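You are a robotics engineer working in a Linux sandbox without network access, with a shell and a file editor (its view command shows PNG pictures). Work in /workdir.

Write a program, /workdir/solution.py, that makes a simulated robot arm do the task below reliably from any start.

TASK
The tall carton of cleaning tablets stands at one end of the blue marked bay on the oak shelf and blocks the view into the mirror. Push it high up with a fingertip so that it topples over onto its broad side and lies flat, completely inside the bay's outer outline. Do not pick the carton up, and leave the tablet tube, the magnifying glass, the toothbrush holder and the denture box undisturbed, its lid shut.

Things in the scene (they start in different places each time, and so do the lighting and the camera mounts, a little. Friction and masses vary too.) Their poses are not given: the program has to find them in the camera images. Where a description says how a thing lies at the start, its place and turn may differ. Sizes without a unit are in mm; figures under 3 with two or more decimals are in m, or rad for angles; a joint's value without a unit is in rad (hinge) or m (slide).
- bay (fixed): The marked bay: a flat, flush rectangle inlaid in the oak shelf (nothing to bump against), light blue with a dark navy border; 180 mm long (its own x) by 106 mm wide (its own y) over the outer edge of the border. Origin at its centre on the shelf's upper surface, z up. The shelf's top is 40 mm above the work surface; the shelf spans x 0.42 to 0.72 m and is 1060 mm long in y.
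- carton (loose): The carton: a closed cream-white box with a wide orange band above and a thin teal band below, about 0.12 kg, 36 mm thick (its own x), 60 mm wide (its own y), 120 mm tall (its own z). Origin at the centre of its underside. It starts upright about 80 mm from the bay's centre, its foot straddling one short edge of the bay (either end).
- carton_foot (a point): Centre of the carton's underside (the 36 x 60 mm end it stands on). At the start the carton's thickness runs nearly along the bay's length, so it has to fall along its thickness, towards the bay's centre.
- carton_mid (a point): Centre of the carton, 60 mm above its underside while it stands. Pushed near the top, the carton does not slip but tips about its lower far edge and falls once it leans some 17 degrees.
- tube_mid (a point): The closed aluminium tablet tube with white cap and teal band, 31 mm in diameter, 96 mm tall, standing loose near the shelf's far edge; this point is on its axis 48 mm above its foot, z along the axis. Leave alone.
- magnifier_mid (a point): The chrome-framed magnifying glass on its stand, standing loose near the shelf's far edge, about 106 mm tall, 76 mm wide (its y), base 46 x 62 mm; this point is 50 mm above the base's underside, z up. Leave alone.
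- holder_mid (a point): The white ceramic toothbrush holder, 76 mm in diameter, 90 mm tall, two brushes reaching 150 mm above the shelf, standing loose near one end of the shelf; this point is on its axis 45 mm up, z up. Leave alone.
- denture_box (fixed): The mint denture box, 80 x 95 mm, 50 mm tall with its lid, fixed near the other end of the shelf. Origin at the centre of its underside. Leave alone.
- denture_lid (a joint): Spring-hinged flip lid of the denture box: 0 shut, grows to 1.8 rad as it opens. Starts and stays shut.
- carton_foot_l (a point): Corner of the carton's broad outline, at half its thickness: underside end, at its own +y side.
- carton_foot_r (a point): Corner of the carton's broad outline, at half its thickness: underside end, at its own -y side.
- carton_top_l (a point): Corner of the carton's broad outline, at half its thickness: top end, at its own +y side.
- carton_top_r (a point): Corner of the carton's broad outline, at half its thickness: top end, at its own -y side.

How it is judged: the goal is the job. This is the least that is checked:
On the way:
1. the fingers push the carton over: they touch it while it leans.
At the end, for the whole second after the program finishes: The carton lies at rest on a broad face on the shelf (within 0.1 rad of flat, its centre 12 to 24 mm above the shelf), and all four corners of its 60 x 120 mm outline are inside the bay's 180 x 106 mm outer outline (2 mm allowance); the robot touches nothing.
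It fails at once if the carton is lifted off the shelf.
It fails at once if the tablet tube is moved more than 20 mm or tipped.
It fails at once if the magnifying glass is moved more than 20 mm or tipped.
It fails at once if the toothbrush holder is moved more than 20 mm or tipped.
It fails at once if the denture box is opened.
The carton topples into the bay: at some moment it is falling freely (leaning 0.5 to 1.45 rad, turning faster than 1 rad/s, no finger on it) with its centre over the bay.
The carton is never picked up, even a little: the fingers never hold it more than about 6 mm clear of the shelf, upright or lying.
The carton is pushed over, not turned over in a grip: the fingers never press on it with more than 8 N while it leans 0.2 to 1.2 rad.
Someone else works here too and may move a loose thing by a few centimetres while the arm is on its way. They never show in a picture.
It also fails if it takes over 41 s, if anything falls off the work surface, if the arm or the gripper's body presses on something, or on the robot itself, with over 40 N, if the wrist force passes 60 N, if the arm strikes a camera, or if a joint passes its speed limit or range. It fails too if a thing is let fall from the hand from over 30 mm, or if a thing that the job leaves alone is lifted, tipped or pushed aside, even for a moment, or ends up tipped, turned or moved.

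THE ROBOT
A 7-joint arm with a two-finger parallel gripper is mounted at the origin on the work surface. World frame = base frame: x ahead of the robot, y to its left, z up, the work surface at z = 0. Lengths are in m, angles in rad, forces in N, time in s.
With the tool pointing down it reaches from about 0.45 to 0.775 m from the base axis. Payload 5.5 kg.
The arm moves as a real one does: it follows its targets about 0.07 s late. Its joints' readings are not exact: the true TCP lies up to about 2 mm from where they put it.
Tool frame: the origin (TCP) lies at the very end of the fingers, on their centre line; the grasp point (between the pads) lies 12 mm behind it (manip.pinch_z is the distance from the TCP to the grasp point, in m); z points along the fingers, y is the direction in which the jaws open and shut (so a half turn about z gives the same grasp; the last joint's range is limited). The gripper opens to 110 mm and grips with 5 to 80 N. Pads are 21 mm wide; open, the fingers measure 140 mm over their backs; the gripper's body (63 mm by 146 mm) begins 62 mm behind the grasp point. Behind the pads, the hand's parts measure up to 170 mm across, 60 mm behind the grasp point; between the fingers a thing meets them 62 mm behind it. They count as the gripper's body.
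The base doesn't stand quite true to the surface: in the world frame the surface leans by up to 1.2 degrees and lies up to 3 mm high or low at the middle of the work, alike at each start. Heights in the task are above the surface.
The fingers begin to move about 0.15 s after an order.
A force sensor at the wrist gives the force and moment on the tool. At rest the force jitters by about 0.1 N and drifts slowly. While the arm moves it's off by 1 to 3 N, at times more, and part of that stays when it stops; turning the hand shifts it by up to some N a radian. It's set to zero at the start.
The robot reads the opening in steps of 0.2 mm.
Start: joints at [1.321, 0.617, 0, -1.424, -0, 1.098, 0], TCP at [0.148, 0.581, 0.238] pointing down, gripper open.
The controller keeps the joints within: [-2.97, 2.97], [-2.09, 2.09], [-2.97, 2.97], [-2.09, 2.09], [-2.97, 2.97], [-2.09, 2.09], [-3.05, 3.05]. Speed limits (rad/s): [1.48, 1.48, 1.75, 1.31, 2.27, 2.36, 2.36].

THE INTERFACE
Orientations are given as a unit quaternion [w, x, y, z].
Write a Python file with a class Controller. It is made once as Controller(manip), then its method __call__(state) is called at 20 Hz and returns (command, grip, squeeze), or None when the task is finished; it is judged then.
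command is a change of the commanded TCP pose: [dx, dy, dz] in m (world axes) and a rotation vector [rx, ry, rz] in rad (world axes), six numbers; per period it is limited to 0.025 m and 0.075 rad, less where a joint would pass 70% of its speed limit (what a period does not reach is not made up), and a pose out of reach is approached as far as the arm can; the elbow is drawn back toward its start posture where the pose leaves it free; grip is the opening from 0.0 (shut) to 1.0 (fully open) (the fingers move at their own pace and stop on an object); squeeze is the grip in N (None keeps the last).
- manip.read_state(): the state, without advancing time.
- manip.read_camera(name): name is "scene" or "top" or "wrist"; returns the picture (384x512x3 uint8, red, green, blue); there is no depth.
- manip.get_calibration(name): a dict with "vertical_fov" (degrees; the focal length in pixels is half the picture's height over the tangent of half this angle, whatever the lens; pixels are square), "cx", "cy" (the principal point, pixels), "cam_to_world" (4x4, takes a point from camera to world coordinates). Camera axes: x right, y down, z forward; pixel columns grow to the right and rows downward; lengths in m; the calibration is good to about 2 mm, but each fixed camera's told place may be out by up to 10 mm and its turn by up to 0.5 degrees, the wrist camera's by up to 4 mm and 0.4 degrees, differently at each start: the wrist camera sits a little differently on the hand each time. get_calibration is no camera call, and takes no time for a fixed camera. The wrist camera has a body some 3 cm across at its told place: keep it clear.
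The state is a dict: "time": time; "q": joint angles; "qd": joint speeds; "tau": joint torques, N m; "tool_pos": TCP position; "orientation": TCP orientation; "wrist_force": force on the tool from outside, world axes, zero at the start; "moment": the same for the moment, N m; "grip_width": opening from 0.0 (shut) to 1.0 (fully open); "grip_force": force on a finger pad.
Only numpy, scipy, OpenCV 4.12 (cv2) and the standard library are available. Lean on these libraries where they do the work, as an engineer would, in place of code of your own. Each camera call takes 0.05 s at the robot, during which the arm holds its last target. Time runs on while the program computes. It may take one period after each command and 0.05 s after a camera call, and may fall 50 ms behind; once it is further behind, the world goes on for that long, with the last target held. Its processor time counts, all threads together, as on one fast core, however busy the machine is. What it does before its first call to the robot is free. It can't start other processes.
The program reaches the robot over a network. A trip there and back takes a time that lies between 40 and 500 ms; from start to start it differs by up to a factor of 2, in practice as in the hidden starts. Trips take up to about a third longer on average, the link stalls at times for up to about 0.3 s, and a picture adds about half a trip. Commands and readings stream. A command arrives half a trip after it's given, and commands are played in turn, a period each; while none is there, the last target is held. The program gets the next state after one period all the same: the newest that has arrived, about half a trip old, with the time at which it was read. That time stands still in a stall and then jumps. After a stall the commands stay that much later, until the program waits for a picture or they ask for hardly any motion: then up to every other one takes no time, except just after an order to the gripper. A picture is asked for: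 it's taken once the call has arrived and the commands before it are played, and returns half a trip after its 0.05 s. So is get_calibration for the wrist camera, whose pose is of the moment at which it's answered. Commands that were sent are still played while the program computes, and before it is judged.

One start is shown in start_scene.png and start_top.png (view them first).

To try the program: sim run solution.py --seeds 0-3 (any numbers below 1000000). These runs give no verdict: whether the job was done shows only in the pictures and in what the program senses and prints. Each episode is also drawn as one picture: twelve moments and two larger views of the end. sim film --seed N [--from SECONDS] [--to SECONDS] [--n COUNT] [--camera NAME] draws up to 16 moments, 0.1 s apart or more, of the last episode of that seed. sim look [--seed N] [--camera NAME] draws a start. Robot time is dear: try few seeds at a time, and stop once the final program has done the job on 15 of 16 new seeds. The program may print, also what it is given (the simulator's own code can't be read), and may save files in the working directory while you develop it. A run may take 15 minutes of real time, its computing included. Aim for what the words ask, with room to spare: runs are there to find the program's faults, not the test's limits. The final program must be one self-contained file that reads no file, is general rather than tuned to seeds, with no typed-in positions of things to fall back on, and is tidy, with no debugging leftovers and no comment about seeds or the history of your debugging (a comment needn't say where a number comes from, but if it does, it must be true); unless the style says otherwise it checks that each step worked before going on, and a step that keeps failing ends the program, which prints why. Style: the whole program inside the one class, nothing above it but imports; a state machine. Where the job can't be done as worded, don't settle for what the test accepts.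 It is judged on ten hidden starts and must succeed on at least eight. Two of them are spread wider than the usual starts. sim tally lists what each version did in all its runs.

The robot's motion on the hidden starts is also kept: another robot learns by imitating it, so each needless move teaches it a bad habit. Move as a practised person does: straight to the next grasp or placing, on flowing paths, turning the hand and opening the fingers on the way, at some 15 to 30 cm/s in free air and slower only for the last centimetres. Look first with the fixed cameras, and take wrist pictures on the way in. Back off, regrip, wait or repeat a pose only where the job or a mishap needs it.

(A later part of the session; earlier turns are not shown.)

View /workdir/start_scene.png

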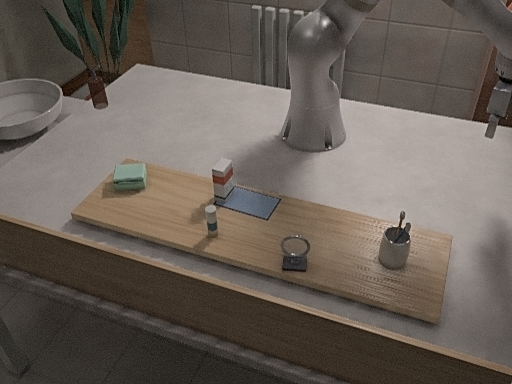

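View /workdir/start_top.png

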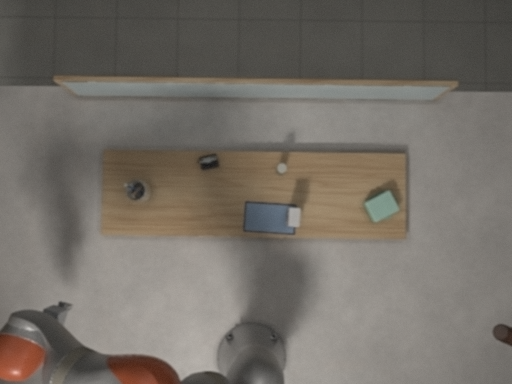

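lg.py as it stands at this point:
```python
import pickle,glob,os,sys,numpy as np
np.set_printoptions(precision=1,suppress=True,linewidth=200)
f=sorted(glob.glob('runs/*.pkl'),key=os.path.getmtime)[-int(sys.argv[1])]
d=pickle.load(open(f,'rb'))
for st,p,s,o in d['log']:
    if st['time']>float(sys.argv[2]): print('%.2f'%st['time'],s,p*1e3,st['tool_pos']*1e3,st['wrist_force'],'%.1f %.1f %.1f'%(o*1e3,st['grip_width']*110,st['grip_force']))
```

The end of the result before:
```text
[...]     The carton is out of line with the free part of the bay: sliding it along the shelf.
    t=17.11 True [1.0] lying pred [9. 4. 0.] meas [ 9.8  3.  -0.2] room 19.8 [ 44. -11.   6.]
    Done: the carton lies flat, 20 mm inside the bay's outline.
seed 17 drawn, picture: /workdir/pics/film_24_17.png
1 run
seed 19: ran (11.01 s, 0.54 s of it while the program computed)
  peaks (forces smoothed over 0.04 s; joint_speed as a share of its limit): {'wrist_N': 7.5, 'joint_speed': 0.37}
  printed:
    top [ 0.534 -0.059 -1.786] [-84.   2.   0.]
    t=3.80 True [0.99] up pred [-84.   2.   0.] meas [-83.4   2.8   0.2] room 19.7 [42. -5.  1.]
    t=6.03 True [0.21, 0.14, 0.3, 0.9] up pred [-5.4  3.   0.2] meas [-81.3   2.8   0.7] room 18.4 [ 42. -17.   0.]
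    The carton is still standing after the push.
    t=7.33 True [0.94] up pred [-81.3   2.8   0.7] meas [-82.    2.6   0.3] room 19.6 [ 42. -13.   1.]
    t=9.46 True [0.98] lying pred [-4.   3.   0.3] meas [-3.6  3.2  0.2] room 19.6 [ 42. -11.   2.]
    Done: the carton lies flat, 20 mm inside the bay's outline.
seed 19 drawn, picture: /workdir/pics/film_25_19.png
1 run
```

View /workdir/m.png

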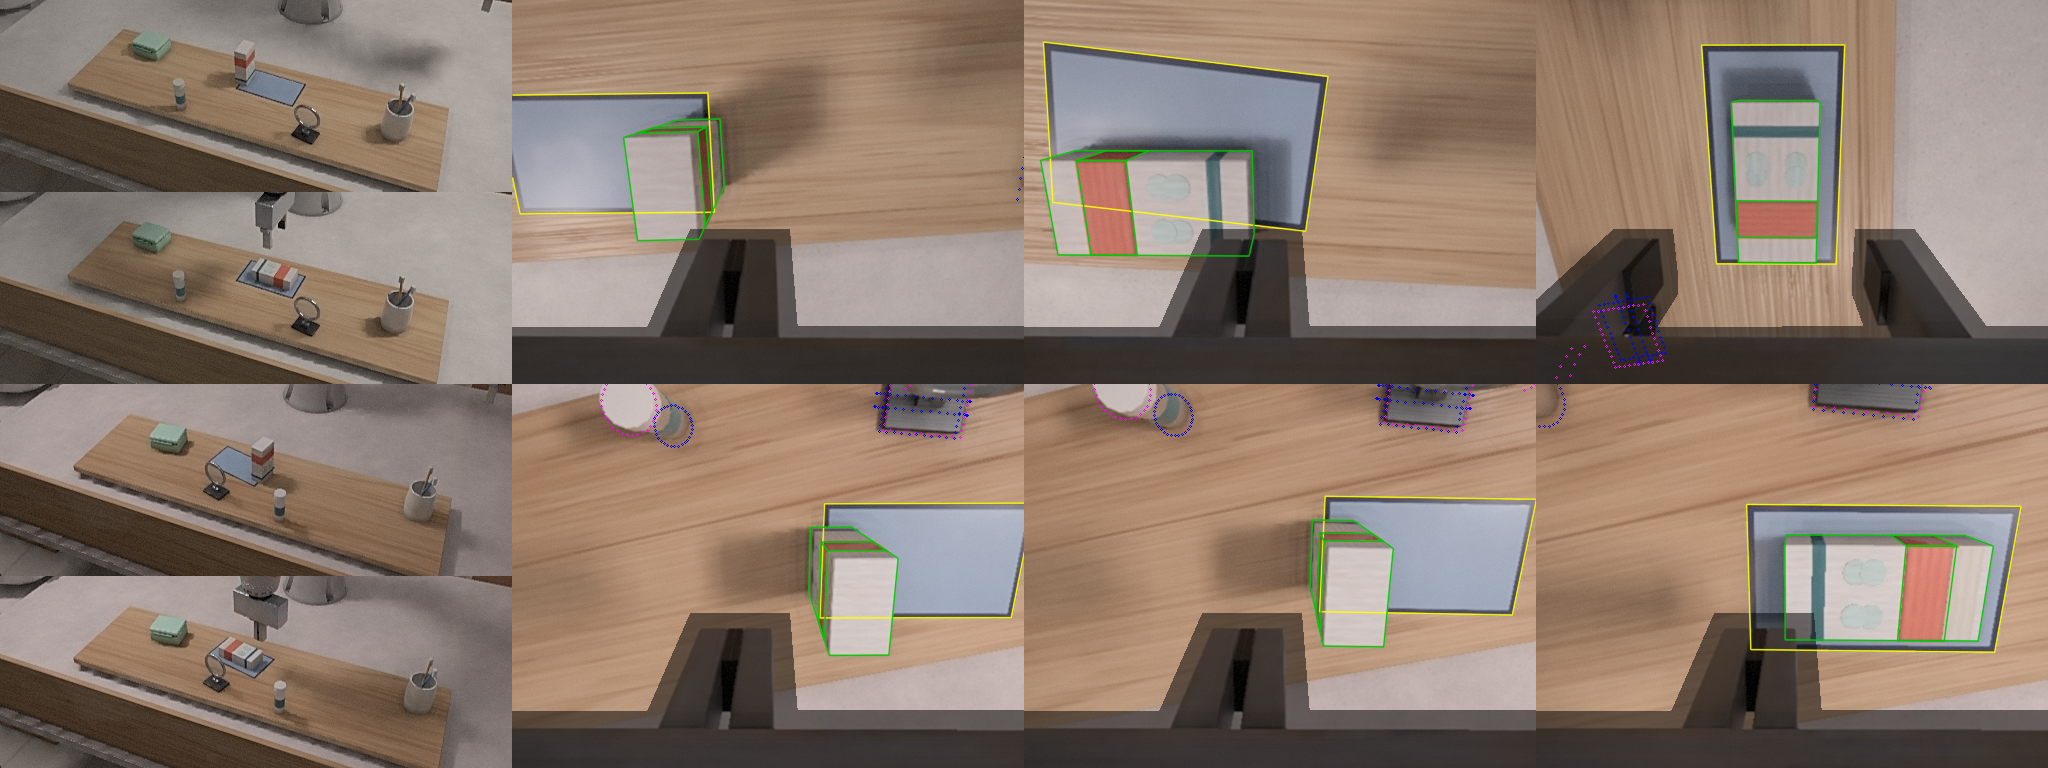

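```bash
cd /workdir; python3 lg.py 2 5.5 | grep -E "slide|release|withdraw"
```

```text
5.72 slide [515.3 -43.9 103.  -43.8] [515.3 -43.9 103. ] [0.  0.  0.3] 30.0 59.4 0.0
5.77 slide [515.3 -43.9 103.  -43.8] [515.3 -43.9 103. ] [ 0.2 -0.2  0.1] 30.0 55.9 0.0
5.82 slide [515.3 -43.9 103.  -43.8] [515.3 -43.9 103. ] [0.2 0.  0.1] 30.0 51.6 0.0
5.87 slide [515.3 -43.9 103.  -43.8] [515.3 -43.9 103. ] [ 0.3 -0.4  0.2] 30.0 46.6 0.0
5.92 slide [515.3 -43.9 103.  -43.8] [515.3 -43.9 103. ] [ 0.3 -0.3  0.3] 30.0 41.7 0.0
5.92 slide [515.3 -43.9 103.  -43.8] [515.3 -43.9 103. ] [ 0.2 -0.4  0. ] 30.0 40.6 0.0
5.92 slide [515.3 -43.9 103.  -43.8] [515.3 -43.9 103. ] [ 0.2 -0.4  0. ] 30.0 40.6 0.0
5.92 slide [515.3 -43.9 103.  -43.8] [515.3 -43.9 103. ] [ 0.2 -0.4  0. ] 30.0 40.6 0.0
6.12 release [515.2 -43.8 103.  -43.3] [515.3 -43.9 103. ] [ 0.5 -0.2 -0.2] 30.0 35.9 8.0
6.17 release [514.7 -43.6 103.  -41.5] [515.3 -43.9 103. ] [ 0.4 -0.4 -0.2] 30.0 35.9 8.0
6.21 release [513.5 -43.  103.  -37.1] [515.3 -43.8 103. ] [ 0.3 -0.5  0.3] 30.0 35.9 8.0
6.27 release [511.5 -42.1 103.  -29.9] [515.3 -43.9 103. ] [ 0.3 -0.1  0. ] 30.0 35.9 8.0
6.33 release [508.9 -40.8 103.  -20.1] [515.3 -43.9 103. ] [ 0.3 -0.1 -0. ] 30.0 35.9 8.0
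6.37 release [505.8 -39.4 103.   -9. ] [515.3 -43.9 103. ] [ 0.5 -0.1 -0.1] 30.0 35.9 8.0
6.42 release [502.6 -37.9 102.9   2.6] [515.3 -43.8 103. ] [ 0.8 -0.4 -0. ] 30.0 35.9 8.0
6.47 release [499.5 -36.4 102.9  14.3] [515.  -43.7 103. ] [ 1.2 -0.7 -0.2] 30.0 35.9 8.0
6.53 release [496.3 -34.9 102.9  25.8] [513.9 -43.2 103. ] [ 1.2 -1.  -0.5] 30.0 35.9 8.0
6.57 release [493.3 -33.5 102.9  37. ] [512.6 -42.6 103. ] [ 1.5 -0.5 -0.6] 30.0 35.9 8.0
6.62 release [490.7 -32.3 102.9  46.6] [510.3 -41.5 103. ] [ 1.5 -0.3  0.4] 30.0 35.9 8.0
6.67 release [488.7 -31.3 102.8  53.7] [507.5 -40.2 103. ] [ 1.2 -0.9  0.7] 30.0 35.9 8.0
6.72 release [487.5 -30.8 102.8  58. ] [504.5 -38.8 103. ] [ 0.9 -0.4  0.9] 30.0 35.9 8.0
6.76 release [487.1 -30.6 102.8  59.8] [501.9 -37.5 103. ] [ 1.  -1.   0.9] 30.0 35.9 8.0
6.82 release [486.9 -30.5 102.8  60.2] [498.2 -35.8 103. ] [ 1.  -0.5  1.6] 30.0 35.9 8.0
6.87 release [486.9 -30.5 102.8  60.2] [495.1 -34.3 102.9] [ 1.  -0.2  1.7] 30.0 35.9 8.0
6.92 release [486.9 -30.5 102.8  60.2] [491.9 -32.8 102.9] [ 1.2 -0.6  2.2] 30.0 35.9 8.0
6.97 release [486.9 -30.5 102.8  60.2] [490.  -31.9 103. ] [ 1.  -0.5  2.2] 30.0 35.9 8.0
7.02 withdraw [486.9 -30.5 102.8  60.2] [488.4 -31.1 103. ] [0.8 0.1 2.2] 60.0 35.9 8.0
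7.07 withdraw [486.9 -30.5 102.8  60.2] [487.6 -30.7 103. ] [ 1.  -0.2  2.9] 60.0 35.9 8.0
7.12 withdraw [486.9 -30.5 102.8  60.2] [487.2 -30.6 103. ] [ 1.7 -0.5  3.7] 60.0 35.9 8.0
7.17 withdraw [486.9 -30.5 102.8  60.2] [487.2 -30.5 103. ] [ 2.  -0.7  3.6] 60.0 35.9 8.0
7.22 withdraw [486.9 -30.5 102.8  60.2] [487.2 -30.5 103. ] [ 2.1 -0.5  3.8] 60.0 35.9 8.0
7.27 withdraw [486.9 -30.5 102.8  60.2] [487.2 -30.5 103. ] [ 2.1 -0.5  3.7] 60.0 35.9 8.0
7.32 withdraw [486.9 -30.5 102.8  60.2] [487.2 -30.5 103. ] [ 2.2 -0.5  3.6] 60.0 35.9 8.0
7.37 withdraw [486.9 -30.5 102.8  60.2] [487.2 -30.5 103. ] [ 2.  -0.5  3.8] 60.0 35.9 8.0
7.42 withdraw [486.9 -30.5 102.8  60.2] [487.1 -30.5 102.9] [ 0.5 -0.1  0.2] 60.0 40.6 0.0
14.04 slide [  483.4    50.     65.9 -1513.3] [483.4  50.   65.9] [-0.2 -0.6  0.1] 54.0 84.0 0.0
14.09 slide [  483.4    50.     65.9 -1513.3] [483.4  50.1  65.9] [ 0.1 -0.5 -0.2] 54.0 80.9 0.0
14.14 slide [  483.4    50.     65.9 -1513.3] [483.4  50.1  65.9] [-0.2 -0.5  0. ] 54.0 76.5 0.0
14.18 slide [  483.4    50.     65.9 -1513.3] [483.4  50.   65.9] [ 0.1 -0.6 -0. ] 54.0 72.3 0.0
14.25 slide [  483.4    50.     65.9 -1513.3] [483.4  50.1  66. ] [ 0.1 -0.5  0.1] 54.0 65.8 0.0
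14.29 slide [  483.4    50.     65.9 -1513.3] [483.4  50.   65.9] [ 0.  -0.5  0.2] 54.0 61.8 0.2
14.34 release [  483.5    50.     65.9 -1513.8] [483.4  50.   65.9] [ 0.1 -0.7 -0.1] 54.0 59.6 8.0
14.39 release [  484.     50.     65.9 -1515.8] [483.4  50.   65.9] [ 0.1 -0.8 -0.1] 54.0 59.6 8.0
14.44 release [  485.4    49.9    65.9 -1520.5] [483.4  50.   65.9] [ 0.2 -0.8 -0.2] 54.0 59.6 8.0
14.49 release [  487.5    49.7    65.9 -1528.2] [483.4  50.   65.9] [-0.3 -0.5  0. ] 54.0 59.6 8.0
14.53 release [  490.5    49.5    65.8 -1538.6] [483.4  50.   65.9] [-0.8 -0.4  0.7] 54.0 59.6 8.0
14.60 release [  493.8    49.3    65.8 -1550.6] [484.1  50.   65.9] [-1.3 -0.4  1.9] 54.0 59.6 8.0
14.64 release [  497.3    49.     65.7 -1563. ] [485.1  49.9  65.9] [-1.6 -0.4  2.5] 54.0 59.6 8.0
14.69 release [  500.8    48.7    65.7 -1575.4] [487.1  49.8  65.9] [-2.6 -0.1  3.9] 54.0 59.6 8.0
14.74 release [  504.3    48.5    65.6 -1587.8] [489.8  49.6  65.9] [-2.4  0.   5. ] 54.0 59.6 8.0
14.79 release [  507.7    48.2    65.6 -1600. ] [493.   49.4  65.9] [-3.1 -0.1  6.7] 54.0 59.6 8.0
14.79 release [  510.8    48.     65.5 -1611. ] [493.   49.4  65.9] [-3.1 -0.1  6.7] 54.0 59.6 8.0
14.79 release [  513.2    47.8    65.5 -1619.7] [493.   49.4  65.9] [-3.1 -0.1  6.7] 54.0 59.6 8.0
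14.94 release [  514.9    47.7    65.5 -1625.5] [503.1  48.6  65.8] [-1.2 -0.2  9.7] 54.0 59.6 8.0
14.99 release [  515.7    47.6    65.4 -1628.5] [504.2  48.5  65.8] [-3.4 -0.4 12.2] 54.0 59.6 8.0
15.04 release [  516.     47.6    65.4 -1629.6] [505.1  48.5  65.7] [-6.8  0.1 13.2] 54.0 59.6 8.0
15.09 release [  516.1    47.6    65.4 -1629.7] [507.9  48.3  65.7] [-4.3 -0.4 12.9] 54.0 59.6 8.0
15.14 release [  516.1    47.6    65.4 -1629.7] [510.8  48.1  65.7] [-3.9  0.1 13.8] 54.0 59.6 8.0
15.19 release [  516.1    47.6    65.4 -1629.7] [513.2  48.   65.7] [-4.6  0.5 15. ] 54.0 59.6 8.0
15.24 withdraw [  516.1    47.6    65.4 -1629.7] [514.8  47.8  65.7] [-4.6  0.5 15.5] 84.0 59.6 8.0
15.30 withdraw [  516.1    47.6    65.4 -1629.7] [515.7  47.7  65.7] [-5.2 -0.  15.9] 84.0 59.6 8.0
15.35 withdraw [  516.1    47.6    65.4 -1629.7] [515.9  47.7  65.7] [-5.3  0.1 15.9] 84.0 59.6 8.0
15.39 withdraw [  516.1    47.6    65.4 -1629.7] [516.   47.7  65.7] [-5.1  0.2 15.4] 84.0 59.6 8.0
15.44 withdraw [  516.1    47.6    65.4 -1629.7] [516.   47.7  65.7] [-4.6  0.3 15. ] 84.0 59.6 8.0
15.49 withdraw [  516.1    47.6    65.4 -1629.7] [516.   47.7  65.7] [-4.8  0.1 14.9] 84.0 59.6 8.0
15.54 withdraw [  516.1    47.6    65.4 -1629.7] [516.   47.7  65.7] [-4.8  0.1 14.9] 84.0 59.6 8.0
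15.60 withdraw [  516.1    47.6    65.4 -1629.7] [516.1  47.7  65.6] [-1.1 -0.6 -0.2] 84.0 62.7 0.0
15.64 withdraw [  516.1    47.6    65.4 -1629.7] [516.1  47.6  65.5] [ 0.2 -0.6  0.1] 84.0 73.2 0.0
```

```bash
cd /workdir; awk 'length>120{print FILENAME": "FNR}' solution.py; cat solution.py
```

```text
solution.py: 567
import itertools

import cv2
import numpy as np
from scipy.optimize import least_squares
from scipy.spatial.transform import Rotation


class Controller:
    """Topples the carton into the bay with a fingertip.

    The usual run of states is  survey -> inspect -> push -> inspect -> finished.
    If the carton would fall, or has fallen, in the wrong place, it is slid along
    the shelf:  inspect -> straddle -> pinch -> slide -> release -> withdraw -> inspect.

    Each state queues a motion and names the next state, which is entered once the
    motion has been sent. Lengths are in m and heights are above the shelf. A pose
    is (x, y, yaw); the yaw of the bay and of the carton is the direction of the fall.
    """

    # Scene
    SHELF_X = (0.42, 0.72)
    SHELF_LENGTH = 1.06
    SHELF_Z = 0.040
    BAY = np.array([0.180, 0.106])
    THICK, WIDE, TALL = 0.036, 0.060, 0.120
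    BAND = (0.070, 0.099)          # heights of the orange band's edges
    START_OFFSET = 0.080           # from the bay's centre to the standing carton
    TUBE = (0.031, 0.096)          # diameter, height
    HOLDER = (0.076, 0.090)
    BRUSHES = (0.090, 0.150)
    LENS = (0.076, 0.106)
    LENS_BASE = (0.046, 0.062, 0.010)
    DENTURE_BOX = (0.098, 0.098, 0.050)    # a square that holds it, latch included

    # Hand
    MAX_OPENING = 0.110
    FINGER_THICK, FINGER_WIDE = 0.016, 0.021
    BODY = (0.063, 0.170)
    BODY_ABOVE_TIP = 0.074

    # Motion
    PERIOD = 0.05
    TRAVEL_SPEED, NEAR_SPEED, CONTACT_SPEED, TURN_SPEED = 0.28, 0.16, 0.07, 1.1
    MID_RADIUS = 0.48              # the way in keeps about this far from the base
    VIEW_BACK, VIEW_HEIGHT = 0.055, 0.180
    PUSH_LEAN = 0.45               # the finger follows the carton up to this lean
    STRADDLE_GAP = 0.012
    CLOSING_STEP = 0.005           # per period
    SQUEEZE = 8.0

    # Room left between the carton and the bay's outline or another thing
    GOOD_ROOM, LEAST_ROOM = 0.006, 0.001

    # Share of a fitted outline that lies on edges in the wrist picture
    SURE_FIT, FAIR_FIT = 0.85, 0.55

    TIME_LIMIT = 39.0
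    MAX_TRIES = {"survey": 3, "inspect": 3, "push": 3, "straddle": 3}

    def __init__(self, manip):
        self.manip = manip
        state = manip.read_state()
        tool = self._tool_to_world(state)
        self.camera_to_tool = np.linalg.inv(tool) @ manip.get_calibration("wrist")["cam_to_world"]
        self.wrist_lens = manip.get_calibration("wrist")
        self.target = np.r_[state["tool_pos"], np.arctan2(-tool[1, 0], -tool[0, 0])]
        self.opening = self.MAX_OPENING
        self.queue = []
        self.state = "survey"
        self.deadline = 0.0
        self.tries = dict.fromkeys(self.MAX_TRIES, 0)
        self.shelf = np.array([self.SHELF_Z, 0.0, 0.0])    # height at the bay, two tilts
        self.pivot = np.zeros(3)
        self.bay = self.carton = self.goal = self.things = self.brushes = None
        self.lying = False

    def __call__(self, state):
        if state["time"] > self.TIME_LIMIT and self.state != "finished":
            self.state = self._stop("out of time")
        if not self.queue and self.state != "finished":
            following = getattr(self, "_" + self.state)(state)
            if following != self.state:
                self.deadline = state["time"] + len(self.queue) * self.PERIOD + 3.0
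            self.state = following
        if self.state == "finished":
            return None
        step = np.zeros(4)
        if self.queue:
            step = self.queue.pop(0) - self.target
            self.target = self.target + step
        return np.r_[step[:3], 0.0, 0.0, step[3]], self.opening / self.MAX_OPENING, self.SQUEEZE

    # ------------------------------------------------------------------ states

    def _survey(self, state):
        """Find everything from above, then go to the viewpoint behind the carton."""
        if not self._find_all(self.manip.read_camera("top"), self.manip.get_calibration("top")):
            return "survey" if self._may_try("survey") else self._stop("the bay and the carton are not in sight")
        if self._best_place()[1] < 0.0:
            return self._stop("a thing that must be left alone stands in the bay "
                              "and leaves the carton no room to fall")
        in_the_way = self._room(self.carton[None])[0] < 0.0
        self.opening = self._straddle_opening() if in_the_way else 0.0
        start, end = self.target, self._viewpoint()
        middle = (start[:2] + end[:2]) / 2
        bow = np.r_[middle * max(0.0, self.MID_RADIUS / np.linalg.norm(middle) - 1), 0.0, 0.0]
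        self._move([(start + u * (end - start) + 4 * u * (1 - u) * bow, self.TRAVEL_SPEED)
                    for u in np.linspace(0.1, 1, 10)], ramp=0.6)
        return "inspect"

    def _inspect(self, state):
        """Measure the carton and the bay with the wrist camera and choose what to do."""
        picture = self.manip.read_camera("wrist")
        state = self.manip.read_state()
        if not self._arrived(state):
            return self._wait(state, "the arm did not reach the viewpoint")
        if not self._measure(picture, state):
            return self._look_again()
        self.tries["inspect"] = 0

        room = self._room(self.carton[None])[0]
        margin = self._margin(self.carton[None])[0]
        if self.lying and margin >= self.LEAST_ROOM:
            print(f"Done: the carton lies flat, {1000 * margin:.0f} mm inside the bay's outline.")
            return "finished"
        if not self.lying and self.target[2] < self.shelf[0] + self.TALL:
            print("The carton is still standing after the push.")
            return "withdraw"
        if not self.lying and room >= self.GOOD_ROOM:
            return self._push(state)
        self.goal, best_room = self._best_place()
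        if best_room < self.LEAST_ROOM:
            return self._stop("the things that must be left alone leave the carton no room in the bay")
        if not self.lying and room >= max(self.LEAST_ROOM, best_room - 0.002):
            return self._push(state)
        return self._straddle(state)

    def _look_again(self):
        """Give the carton time to come to rest; if that does not help, try other viewpoints."""
        if not self._may_try("inspect"):
            return self._stop("the wrist camera does not show the carton at rest by the bay")
        if self.lying and self.tries["inspect"] == 1:
            self._hold(0.4)
        else:
            view = self._viewpoint(self.VIEW_BACK + 0.025 * (-1) ** (self.tries["inspect"] + 1))
            self._move([(np.r_[self.target[:2], view[2], self.target[3]], self.NEAR_SPEED), (view, self.NEAR_SPEED)])
        return "inspect"

    def _push(self, state):
        """Come down behind the carton and push it near its top until it falls."""
        if not self._may_try("push"):
            return self._stop("the carton does not topple")
        stroke = self._choose_stroke()
        if stroke is None:
            return self._stop("there is no room for the finger behind the carton")
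        back, side, height = stroke
        lean = self.PUSH_LEAN
        reach = self.THICK / 2 - self.THICK / np.cos(lean) + height * np.tan(lean) - self.FINGER_THICK
        yaw = self._hand_yaw(self.carton[2] + np.pi / 2)
        over, behind, through = (np.r_[self._world(self.carton, point), yaw] for point in (
            (-back, side, self.TALL + 0.025), (-back, side, height), (reach, side, height)))
        self.opening = 0.0
        self._move([(over, self.NEAR_SPEED), (behind, self.NEAR_SPEED), (through, self.CONTACT_SPEED)])
        self._hold(0.25)
        self.carton, self.lying = self._landing(self.carton), True
        return "inspect"

    def _straddle(self, state):
        """Lower the open fingers on either side of the carton."""
        if not self._may_try("straddle"):
            return self._stop("the carton cannot be slid into place")
        if min(self._hand_room(pose) for pose in np.linspace(self.carton, self.goal, 4)) < 0.002:
            return self._stop("there is no room for the hand to slide the carton into place")
        print("The carton is out of line with the free part of the bay: sliding it along the shelf.")
        self.opening = self._straddle_opening()
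        top = self.THICK if self.lying else self.TALL
        over, down = self._pinch_pose(self.carton, top + 0.03), self._pinch_pose(self.carton)
        over[2] = max(over[2], self.shelf[0] + self.LENS[1] + 0.02)
        self._move([(over, self.NEAR_SPEED), (down, self.NEAR_SPEED)])
        return "pinch"

    def _pinch(self, state):
        if not self._arrived(state):
            return self._wait(state, "the fingers did not get down beside the carton")
        self.opening -= self.CLOSING_STEP
        return "pinch" if self.opening > self._pinched_size() - 0.004 else "slide"

    def _slide(self, state):
        """Slide the carton, which stays on the shelf, to its place."""
        if state["grip_force"] < self.SQUEEZE / 2:
            if state["time"] < self.deadline:
                return "slide"
            print("The fingers did not meet the carton.")
            return self._release(state)
        goal = self._pinch_pose(self.goal)
        goal[2] -= 0.0003
        self._move([(goal, self.CONTACT_SPEED)])
        self.carton = self.goal
        return "release"

    def _release(self, state):
        if not self._arrived(state):
            return self._wait(state, "the carton does not slide")
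        self.opening = self._straddle_opening()
        return "withdraw"

    def _withdraw(self, state):
        """Rise clear of the carton and return to a viewpoint."""
        if state["grip_width"] * self.MAX_OPENING < self.opening - 0.008:
            return self._wait(state, "the fingers do not open")
        clear = np.r_[self.target[:2], self.shelf[0] + self.TALL + 0.03, self.target[3]]
        self._move([(clear, self.NEAR_SPEED)] + ([] if self.lying else [(self._viewpoint(), self.NEAR_SPEED)]))
        return "inspect"

    def _may_try(self, step):
        self.tries[step] += 1
        return self.tries[step] <= self.MAX_TRIES[step]

    def _wait(self, state, reason):
        return self.state if state["time"] < self.deadline else self._stop(reason)

    @staticmethod
    def _stop(reason):
        print(f"Stopped, job not done: {reason}.")
        return "finished"

    # ------------------------------------------------------------------ motion

    def _move(self, legs, ramp=0.35):
        """Queue a path of (x, y, z, hand yaw) waypoints and speeds, with rounded corners and ends."""
        points = np.array([self.target] + [point for point, _ in legs])
        steps = np.diff(points, axis=0)
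        durations = np.maximum(np.linalg.norm(steps[:, :3], axis=1) / [speed for _, speed in legs],
                               np.abs(steps[:, 3]) / self.TURN_SPEED)
        knots = np.r_[0.0, np.cumsum(durations)]
        window = np.hanning(round(ramp / self.PERIOD) + 2)[1:-1]
        times = self.PERIOD * np.arange(2 - len(window), np.ceil(knots[-1] / self.PERIOD) + len(window))
        self.queue = list(np.column_stack([
            np.convolve(np.interp(times, knots, axis), window / window.sum(), "valid") for axis in points.T]))

    def _hold(self, seconds):
        self.queue += [self.queue[-1] if self.queue else self.target] * round(seconds / self.PERIOD)

    def _arrived(self, state):
        return np.linalg.norm(state["tool_pos"] - self.target[:3]) < 0.002

    def _hand_yaw(self, yaw):
        """Of the two equivalent turns of the hand, the one with its camera away from the base."""
        return (yaw + np.pi / 2) % np.pi - np.pi / 2

    def _viewpoint(self, back=VIEW_BACK):
        return np.r_[self._world(self.carton, (-back, 0.0, self.VIEW_HEIGHT)),
                     self._hand_yaw(self.carton[2] + np.pi / 2)]

    def _pinched_size(self):
        return self.WIDE if self.lying else self.THICK

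    def _straddle_opening(self):
        return self._pinched_size() + 2 * self.STRADDLE_GAP

    def _pinch_height(self):
        return 0.022 if self.lying else 0.060

    def _pinch_pose(self, pose, height=None):
        yaw = self._hand_yaw(self.carton[2] + (0.0 if self.lying else np.pi / 2)) + pose[2] - self.carton[2]
        return np.r_[self._world(pose, (0.0, 0.0, height or self._pinch_height())), yaw]

    # ---------------------------------------------------------------- geometry

    @staticmethod
    def _place(pose, points):
        """Points given in a pose's own frame, in the frame that the pose is given in."""
        points = np.array(points, float)
        c, s = np.cos(pose[2]), np.sin(pose[2])
        points[..., :2] = points[..., :2] @ np.array([[c, s], [-s, c]]) + pose[:2]
        return points

    @staticmethod
    def _relative(poses, points):
        """Points as (x, y) in the own frame of each pose: one row for each pose."""
        dx, dy = (points[..., i] - poses[:, i, None] for i in (0, 1))
        c, s = np.cos(poses[:, 2, None]), np.sin(poses[:, 2, None])
        return np.stack([c * dx + s * dy, c * dy - s * dx], axis=-1)

    def _world(self, pose, points, shelf=None):
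        """World coordinates of points given in the frame of a pose on the (slightly leaning) shelf."""
        height, *tilt = self.shelf if shelf is None else shelf
        lean = cv2.Rodrigues(np.r_[tilt, 0.0])[0]
        return (self._place(pose, points) - self.pivot) @ lean.T + self.pivot + [0.0, 0.0, height]

    @staticmethod
    def _corners(size):
        return np.array([[-1, -1], [1, -1], [1, 1], [-1, 1]]) * np.asarray(size[:2]) / 2

    @staticmethod
    def _tool_to_world(state):
        tool = np.eye(4)
        tool[:3, :3] = Rotation.from_quat(state["orientation"], scalar_first=True).as_matrix()
        tool[:3, 3] = state["tool_pos"]
        return tool

    # ---------------------------------------------------------------- planning

    def _landing(self, poses, sense=1):
        """Where a standing carton comes to lie when it tips about its lower far edge (or the reverse)."""
        yaw = poses[..., 2]
        ahead = np.stack([np.cos(yaw), np.sin(yaw), np.zeros_like(yaw)], axis=-1)
        return poses + sense * (self.THICK + self.TALL) / 2 * ahead

    def _gap(self, poses, centre, size, above=0.0, brushes=False):
        """Distance from a rectangle at each pose to the nearest thing that reaches above a height."""
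        things = self._place(self.bay, np.vstack(self.things + [self.brushes] if brushes else self.things))
        things = things[things[:, 2] > above]
        outside = np.abs(self._relative(poses, things) - centre) - np.asarray(size) / 2
        distance = np.linalg.norm(np.maximum(outside, 0), axis=-1) + np.minimum(outside.max(axis=-1), 0)
        return distance.min(axis=1, initial=1.0)

    def _margin(self, poses):
        """How far inside the bay's outline the carton lies, or will lie, for each pose."""
< truncated lines 322-429 >
... red) / 0.2, 0, 1) * (1 - mint)
        light = (red + green + blue) / 3
        centre = np.array([np.mean(self.SHELF_X), 0.0, 0.0])
        light -= np.median(self._rectify(light, camera, centre, 0.0, (0.12, 0.45), 0.01))

        def erase(pose, size, height):
            box = [[*corner, z] for corner in self._corners(np.resize(size, 2) + 0.006) for z in (0, height)]
            hull = cv2.convexHull(self._project(camera, self._world(pose, box)).round().astype(np.int32))
            for image in (grey, light):
                cv2.fillConvexPoly(image, hull, 0.0)

        score, bay = self._locate(bluish, camera, self.BAY, 0.0, np.linspace(-0.6, 0.6, 13))
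        ends = []
        for end in (bay, bay - [0.0, 0.0, np.pi]):
            guess = np.r_[self._place(end, (-self.START_OFFSET, 0.0)), end[2]]
            white, pose = self._match(grey + light, camera, (self.THICK, self.WIDE), self.TALL, guess, (0.025, 0.025))
            covered = 1 - self._rectify(bluish, camera, guess, 0.0, (0.004, 0.018), 0.002).mean()
            ends.append((white + covered, pose, end))
        carton_score, self.carton, self.bay = max(ends, key=lambda item: item[0])
        if score < 0.2 or carton_score < 0.7:
            return False
        erase(self.carton, (self.THICK, self.WIDE), self.TALL)

        half_turn = np.linspace(0, np.pi, 12, endpoint=False)
        _, box = self._locate(greenness, camera, self.DENTURE_BOX[:2], self.DENTURE_BOX[2] / 2, half_turn[:6])
        erase(box, self.DENTURE_BOX[:2], self.DENTURE_BOX[2])
        _, holder = self._locate(grey, camera, self.HOLDER[0], 0.7 * self.HOLDER[1], end=-np.sign(box[1]))
        erase(holder, self.HOLDER[0], self.HOLDER[1])
        _, tube = self._locate(grey + light, camera, *self.TUBE)
        erase(tube, self.TUBE[0], self.TUBE[1])
        _, lens = self._locate(grey - light, camera, self.LENS_BASE[:2], self.LENS_BASE[2], half_turn)

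        def circle(diameter, height):
            angle = np.linspace(0, 2 * np.pi, 32, endpoint=False)
            return np.column_stack([diameter / 2 * np.cos(angle), diameter / 2 * np.sin(angle),
                                    np.full(32, height)])

        def rectangle(size):
            corners = np.column_stack([self._corners(size), np.full(4, size[2])])
            return np.linspace(corners, np.roll(corners, 1, axis=0), 10, endpoint=False).reshape(-1, 3)

        def in_bay_frame(pose, outline):
            points = self._place(pose, outline)
            return np.column_stack([self._relative(self.bay[None], points)[0], points[:, 2]])

        arch = circle(self.LENS[0], 0.0)[:17]
        frame = np.vstack([np.column_stack([np.full(17, x), arch[:, 0],
                                            arch[:, 1] + self.LENS[1] - self.LENS[0] / 2]) for x in (-0.005, 0.005)])
        self.things = [in_bay_frame(box, rectangle(self.DENTURE_BOX)),
                       in_bay_frame(holder, circle(*self.HOLDER)),
                       in_bay_frame(tube, circle(*self.TUBE)),
                       in_bay_frame(lens, np.vstack([rectangle(self.LENS_BASE), frame]))]
        self.brushes = in_bay_frame(holder, circle(*self.BRUSHES))
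        self.pivot = np.r_[self.bay[:2], 0.0]
        return True

    # ------------------------------------------------------------ wrist camera

    def _measure(self, picture, state):
        """Fit the carton, standing or lying, the bay and the shelf's plane to a wrist picture."""
        tool = self._tool_to_world(state)
        mount = tool @ self.camera_to_tool
        camera, eye = self._projection(self.wrist_lens, mount, picture.shape), mount[:3, 3]
        visible = self._past_hand(camera, tool, state["grip_width"] * self.MAX_OPENING, picture.shape)
        red, green, blue = cv2.split(cv2.GaussianBlur(picture.astype(np.float32), (0, 0), 0.8)
                                     / float(picture.mean() + 1))
        colour = blueness, redness, light = blue - red, red + blue - 2 * green, (red + green + blue) / 3

        # Tints that shadows do not change: cool runs from 0 on the oak to 1 on the bay's blue.
        cool, pink = blueness / (light + 0.05), redness / (light + 0.05)
        oak, bay = np.percentile(cool[visible > 0][::16], (20, 97))
        cool, pink = (cool - oak) / max(bay - oak, 0.3), pink - np.median(pink[::8, ::8])
        orange = np.clip(pink / 0.3, 0, 1) * (cool < 0.3)
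        cream = np.interp(cool, (0.1, 0.35, 0.68, 0.82), (0, 1, 1, 0)) * (pink > -0.15)
        likeness = (np.dstack([np.maximum(cream, orange) - 0.5, orange]) * visible[..., None]).astype(np.float32)

        fits = []
        for lying, turn in itertools.product((self.lying, not self.lying), (0.0, -0.25, 0.25)):
            pose = self.carton if lying == self.lying else self._landing(self.carton, 1 if lying else -1)
            pose = self._rough_pose(likeness, camera, eye, pose + [0.0, 0.0, turn], lying)
            fits.append((*self._fit(colour, visible, camera, eye, pose, lying), lying))
            if fits[-1][1] > self.SURE_FIT - 0.05 * len(fits):
                break
        fit, quality, lying = max(fits, key=lambda item: item[1])
        if quality < self.FAIR_FIT:
            return False
        (self.carton, self.bay, self.shelf), self.lying = fit.reshape(3, 3), lying
        self._note_intruders(np.dstack([cool, pink, light]).astype(np.float32), visible, camera, eye)
        return True

    def _note_intruders(self, tints, visible, camera, eye):
        """Count as a thing whatever hides the bay's blue and is neither the carton nor a known thing."""
        carton = self._world(self.carton, self._carton_faces(eye, self.carton, self.lying)[0])
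        free = self._without(visible, camera, [carton, *self._solids(self.bay, self.shelf)])
        step = 0.002
        free, tints = (self._rectify(image, camera, self.bay, 0.0, self.BAY / 2 - 0.007, step)
                       for image in (cv2.erode(free, np.ones((13, 13), np.uint8)), tints))
        if np.count_nonzero(free) < 100:
            return
        cool, pink, light = cv2.split(tints - np.median(tints[free > 0], axis=0))
        tinted = (light < 0.05) & ((cool < -0.25) | (np.abs(pink) > 0.15))    # glare is brighter
        dark = (light < -0.3) & (cool < -0.13)                                # shadows stay blue
        odd = ((tinted | dark) & (free > 0)).astype(np.uint8)
        cells = cv2.findNonZero(cv2.dilate(cv2.erode(odd, np.ones((3, 3))), np.ones((7, 7))))
        if cells is not None:
            print("Something has been put on the bay since the first look.")
            points = (cells[:, 0] - np.array(odd.shape[::-1]) // 2) * step
            self.things.append(np.column_stack([points, np.full(len(points), self.LENS[1])]))

    def _solids(self, bay, shelf):
        """World points whose hulls hold the other things."""
        return [self._world(bay, np.vstack([thing, thing * [1, 1, 0]]), shelf) for thing in self.things]

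    def _without(self, mask, camera, solids):
        """A mask less the silhouettes of convex solids."""
        mask = mask.copy()
        for solid in solids:
            if np.min(solid @ camera[2, :3] + camera[2, 3]) > 0.03:
                cv2.fillConvexPoly(mask, cv2.convexHull(self._project(camera, solid).astype(np.int32)), 0)
        return mask

    def _past_hand(self, camera, tool, opening, shape):
        """Mask of the wrist picture without the fingers and the gripper's body."""
        inner, back = opening / 2, -self.BODY_ABOVE_TIP
        boxes = [((-self.FINGER_WIDE / 2, self.FINGER_WIDE / 2),
                  (side * inner, side * (inner + self.FINGER_THICK)), (0.0, back)) for side in (-1, 1)]
        boxes.append(((-self.BODY[0] / 3, 0.0), (-self.BODY[1] / 2, self.BODY[1] / 2), (back,)))
        solids = [np.array(list(itertools.product(*box))) @ tool[:3, :3].T + tool[:3, 3] for box in boxes]
        return cv2.erode(self._without(np.ones(shape[:2], np.uint8), camera, solids), np.ones((21, 21)))

    def _carton_faces(self, eye, pose, lying):
        """Corners of the carton, and of its band on the faces turned to the camera, in the pose's frame."""
        outline = self._corners((self.THICK, self.WIDE))
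        rings = np.array([[[x, y, z] for x, y in outline] for z in (0.0, self.TALL, *self.BAND)])
        if lying:
            rings = rings[..., ::-1] * [1, 1, -1] + [-self.TALL / 2, 0.0, self.THICK / 2]
        patches = np.array([[rings[2, i - 1], rings[2, i], rings[3, i], rings[3, i - 1]] for i in range(4)])
        centres = self._world(pose, patches.mean(axis=1))
        outward, sight = centres - centres.mean(axis=0), eye - centres
        facing = np.sum(outward * sight, axis=1) > 0.08 * np.linalg.norm(outward, axis=1) * np.linalg.norm(sight, axis=1)
        return rings[:2].reshape(8, 3), patches[facing]

    def _rough_pose(self, likeness, camera, eye, pose, lying):
        """Shift a pose until a drawing of the carton and its band best covers their colours in the picture."""
        for reach in (140, 30, 10):
            corners, patches = self._carton_faces(eye, pose, lying)
            outline = self._project(camera, self._world(pose, corners))
            origin = np.floor(outline.min(axis=0)) - 8
            size = np.clip(outline.max(axis=0) - origin + 8, 1, 600).astype(int)
            body, band = np.zeros((2, *size[::-1]), np.float32)
            cv2.fillConvexPoly(body, cv2.convexHull((outline - origin).round().astype(np.int32)), 1.0)
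            for patch in self._project(camera, self._world(pose, patches)):
                cv2.fillConvexPoly(band, (patch - origin).round().astype(np.int32), 1.0)
            rim = cv2.dilate(body, np.ones((17, 17))) - body
            template = cv2.merge([body - rim * (body.sum() / (rim.sum() + 1)), 2 * band])
            window = cv2.warpAffine(likeness, np.column_stack([np.eye(2), reach - origin]), tuple(size + 2 * reach))
            shift = np.array(cv2.minMaxLoc(cv2.matchTemplate(window, template, cv2.TM_CCORR))[3]) - reach
            height = self.shelf[0] + 0.75 * corners[:, 2].max()
            plane = np.column_stack([camera[:, :2], camera[:, 2] * height + camera[:, 3]])
            seen, drawn = cv2.perspectiveTransform(outline.mean(axis=0) + np.array([[shift, (0, 0)]]),
                                                   np.linalg.inv(plane))[0]
            pose = pose + np.r_[seen - drawn, 0.0]
        return pose

    def _fit(self, colour, visible, camera, eye, pose, lying):
        """Pull the outlines of the carton, its band and the bay onto the picture's colour edges.

        Returns the carton's pose, the bay's pose and the shelf's plane as nine numbers,
        and the share that lies on an edge, of the carton or of the bay, whichever is less.
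        """
        blueness, redness, light = colour
        any_change = cv2.merge([blueness, light / 3])
        start = fit = np.r_[pose, self.bay, self.shelf]
        spread = np.array([0.03, 0.03, 0.3, 0.02, 0.02, 0.03, 0.002, 0.004, 0.004])
        bay = np.column_stack([self._corners(self.BAY), np.zeros(4)])
        for band_reach, box_reach, bay_reach in ((16, 6, 40), (8, 10, 40), (4, 5, 10), (3, 3, 3)):
            corners, patches = self._carton_faces(eye, fit[:3], lying)
            carton, top = self._world(fit[:3], corners, fit[6:]), corners[corners[:, 2] > self.THICK / 2]
            outlines = [points[cv2.convexHull(flat.astype(np.float32), returnPoints=False).ravel()]
                        for points, flat in ((corners, self._project(camera, carton)), (top, top[:, :2]))]
            past_things = self._without(visible, camera, self._solids(fit[3:6], fit[6:]))
            past_all = cv2.erode(self._without(past_things, camera, [carton]), np.ones((7, 7)))
            carton_view = past_things if lying else visible
            edges = (self._find_edges(redness, carton_view, camera, fit[:3], fit[6:], patches, band_reach, every=2),
                     self._find_edges(any_change, carton_view, camera, fit[:3], fit[6:], outlines, box_reach),
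                     self._find_edges(blueness, past_all, camera, fit[3:6], fit[6:], [bay], bay_reach))

            def misses(p):
                return [np.sum((self._project(camera, self._world(pose, points, p[6:])) - found) * normals, axis=1)
                        for pose, (points, found, normals, _) in zip((p[:3], p[:3], p[3:6]), edges)]

            def residuals(p):
                scale = band_reach / 3
                return np.r_[np.arcsinh(np.concatenate(misses(p)) / scale), (p - start) / spread]

            fit = least_squares(residuals, fit, x_scale=spread, max_nfev=10).x
        hits = [np.sum(np.abs(miss) < 2.0) for miss in misses(fit)]
        in_view = [edge[3] for edge in edges]
        return fit, min(sum(hits[:2]) / max(sum(in_view[:2]), 30), hits[2] / max(in_view[2], 20))

    def _find_edges(self, image, visible, camera, pose, shelf, polygons, reach, every=1):
        """Look across the sides of model polygons for the strongest edge within reach (in pixels).

        In a one-channel image the value must rise into the polygon; otherwise any change counts.
        Returns the model points, the pixels found for them, the inward normals in the
        picture and the number of points that were in view.
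        """
        points, normals = [np.empty((0, 3))], [np.empty((0, 2))]
        for polygon in polygons:
            pixels = self._project(camera, self._world(pose, polygon, shelf))
            for i in range(0, len(polygon), every):
                j = (i + 1) % len(polygon)
                normal = (pixels[j] - pixels[i])[::-1] * [1, -1]
                length = np.linalg.norm(normal) + 1e-9
                count = min(int(length / 5), 40)
                points.append(np.linspace(polygon[i], polygon[j], count + 2)[1:-1])
                normals.append(np.tile(normal / length * np.sign(normal @ (pixels.mean(axis=0) - pixels[i])),
                                       (count, 1)))
        points, normals = np.vstack(points), np.vstack(normals)
        if len(points) == 0:
            return points, normals, normals, 0
        pixels = self._project(camera, self._world(pose, points, shelf))
        offsets = np.arange(-reach - 1, reach + 1.5, 0.5)
        lines = (pixels[:, None] + offsets[:, None] * normals[:, None]).astype(np.float32)
        samples = cv2.remap(image, lines, None, cv2.INTER_LINEAR, borderMode=cv2.BORDER_REPLICATE)
        seen = cv2.remap(visible, lines, None, cv2.INTER_NEAREST) > 0
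        seen, change, offsets = seen[:, 4:] & seen[:, :-4], samples[:, 4:] - samples[:, :-4], offsets[2:-2]
        strength = seen * (change if image.ndim == 2 else 2 * np.linalg.norm(change, axis=2))
        peak = np.argmax(strength * np.exp(-0.5 * (offsets / reach) ** 2), axis=1)
        clear = strength[np.arange(len(peak)), peak] > 0.07
        found = pixels + offsets[peak, None] * normals
        return points[clear], found[clear], normals[clear], np.sum(seen[:, len(offsets) // 2])
```

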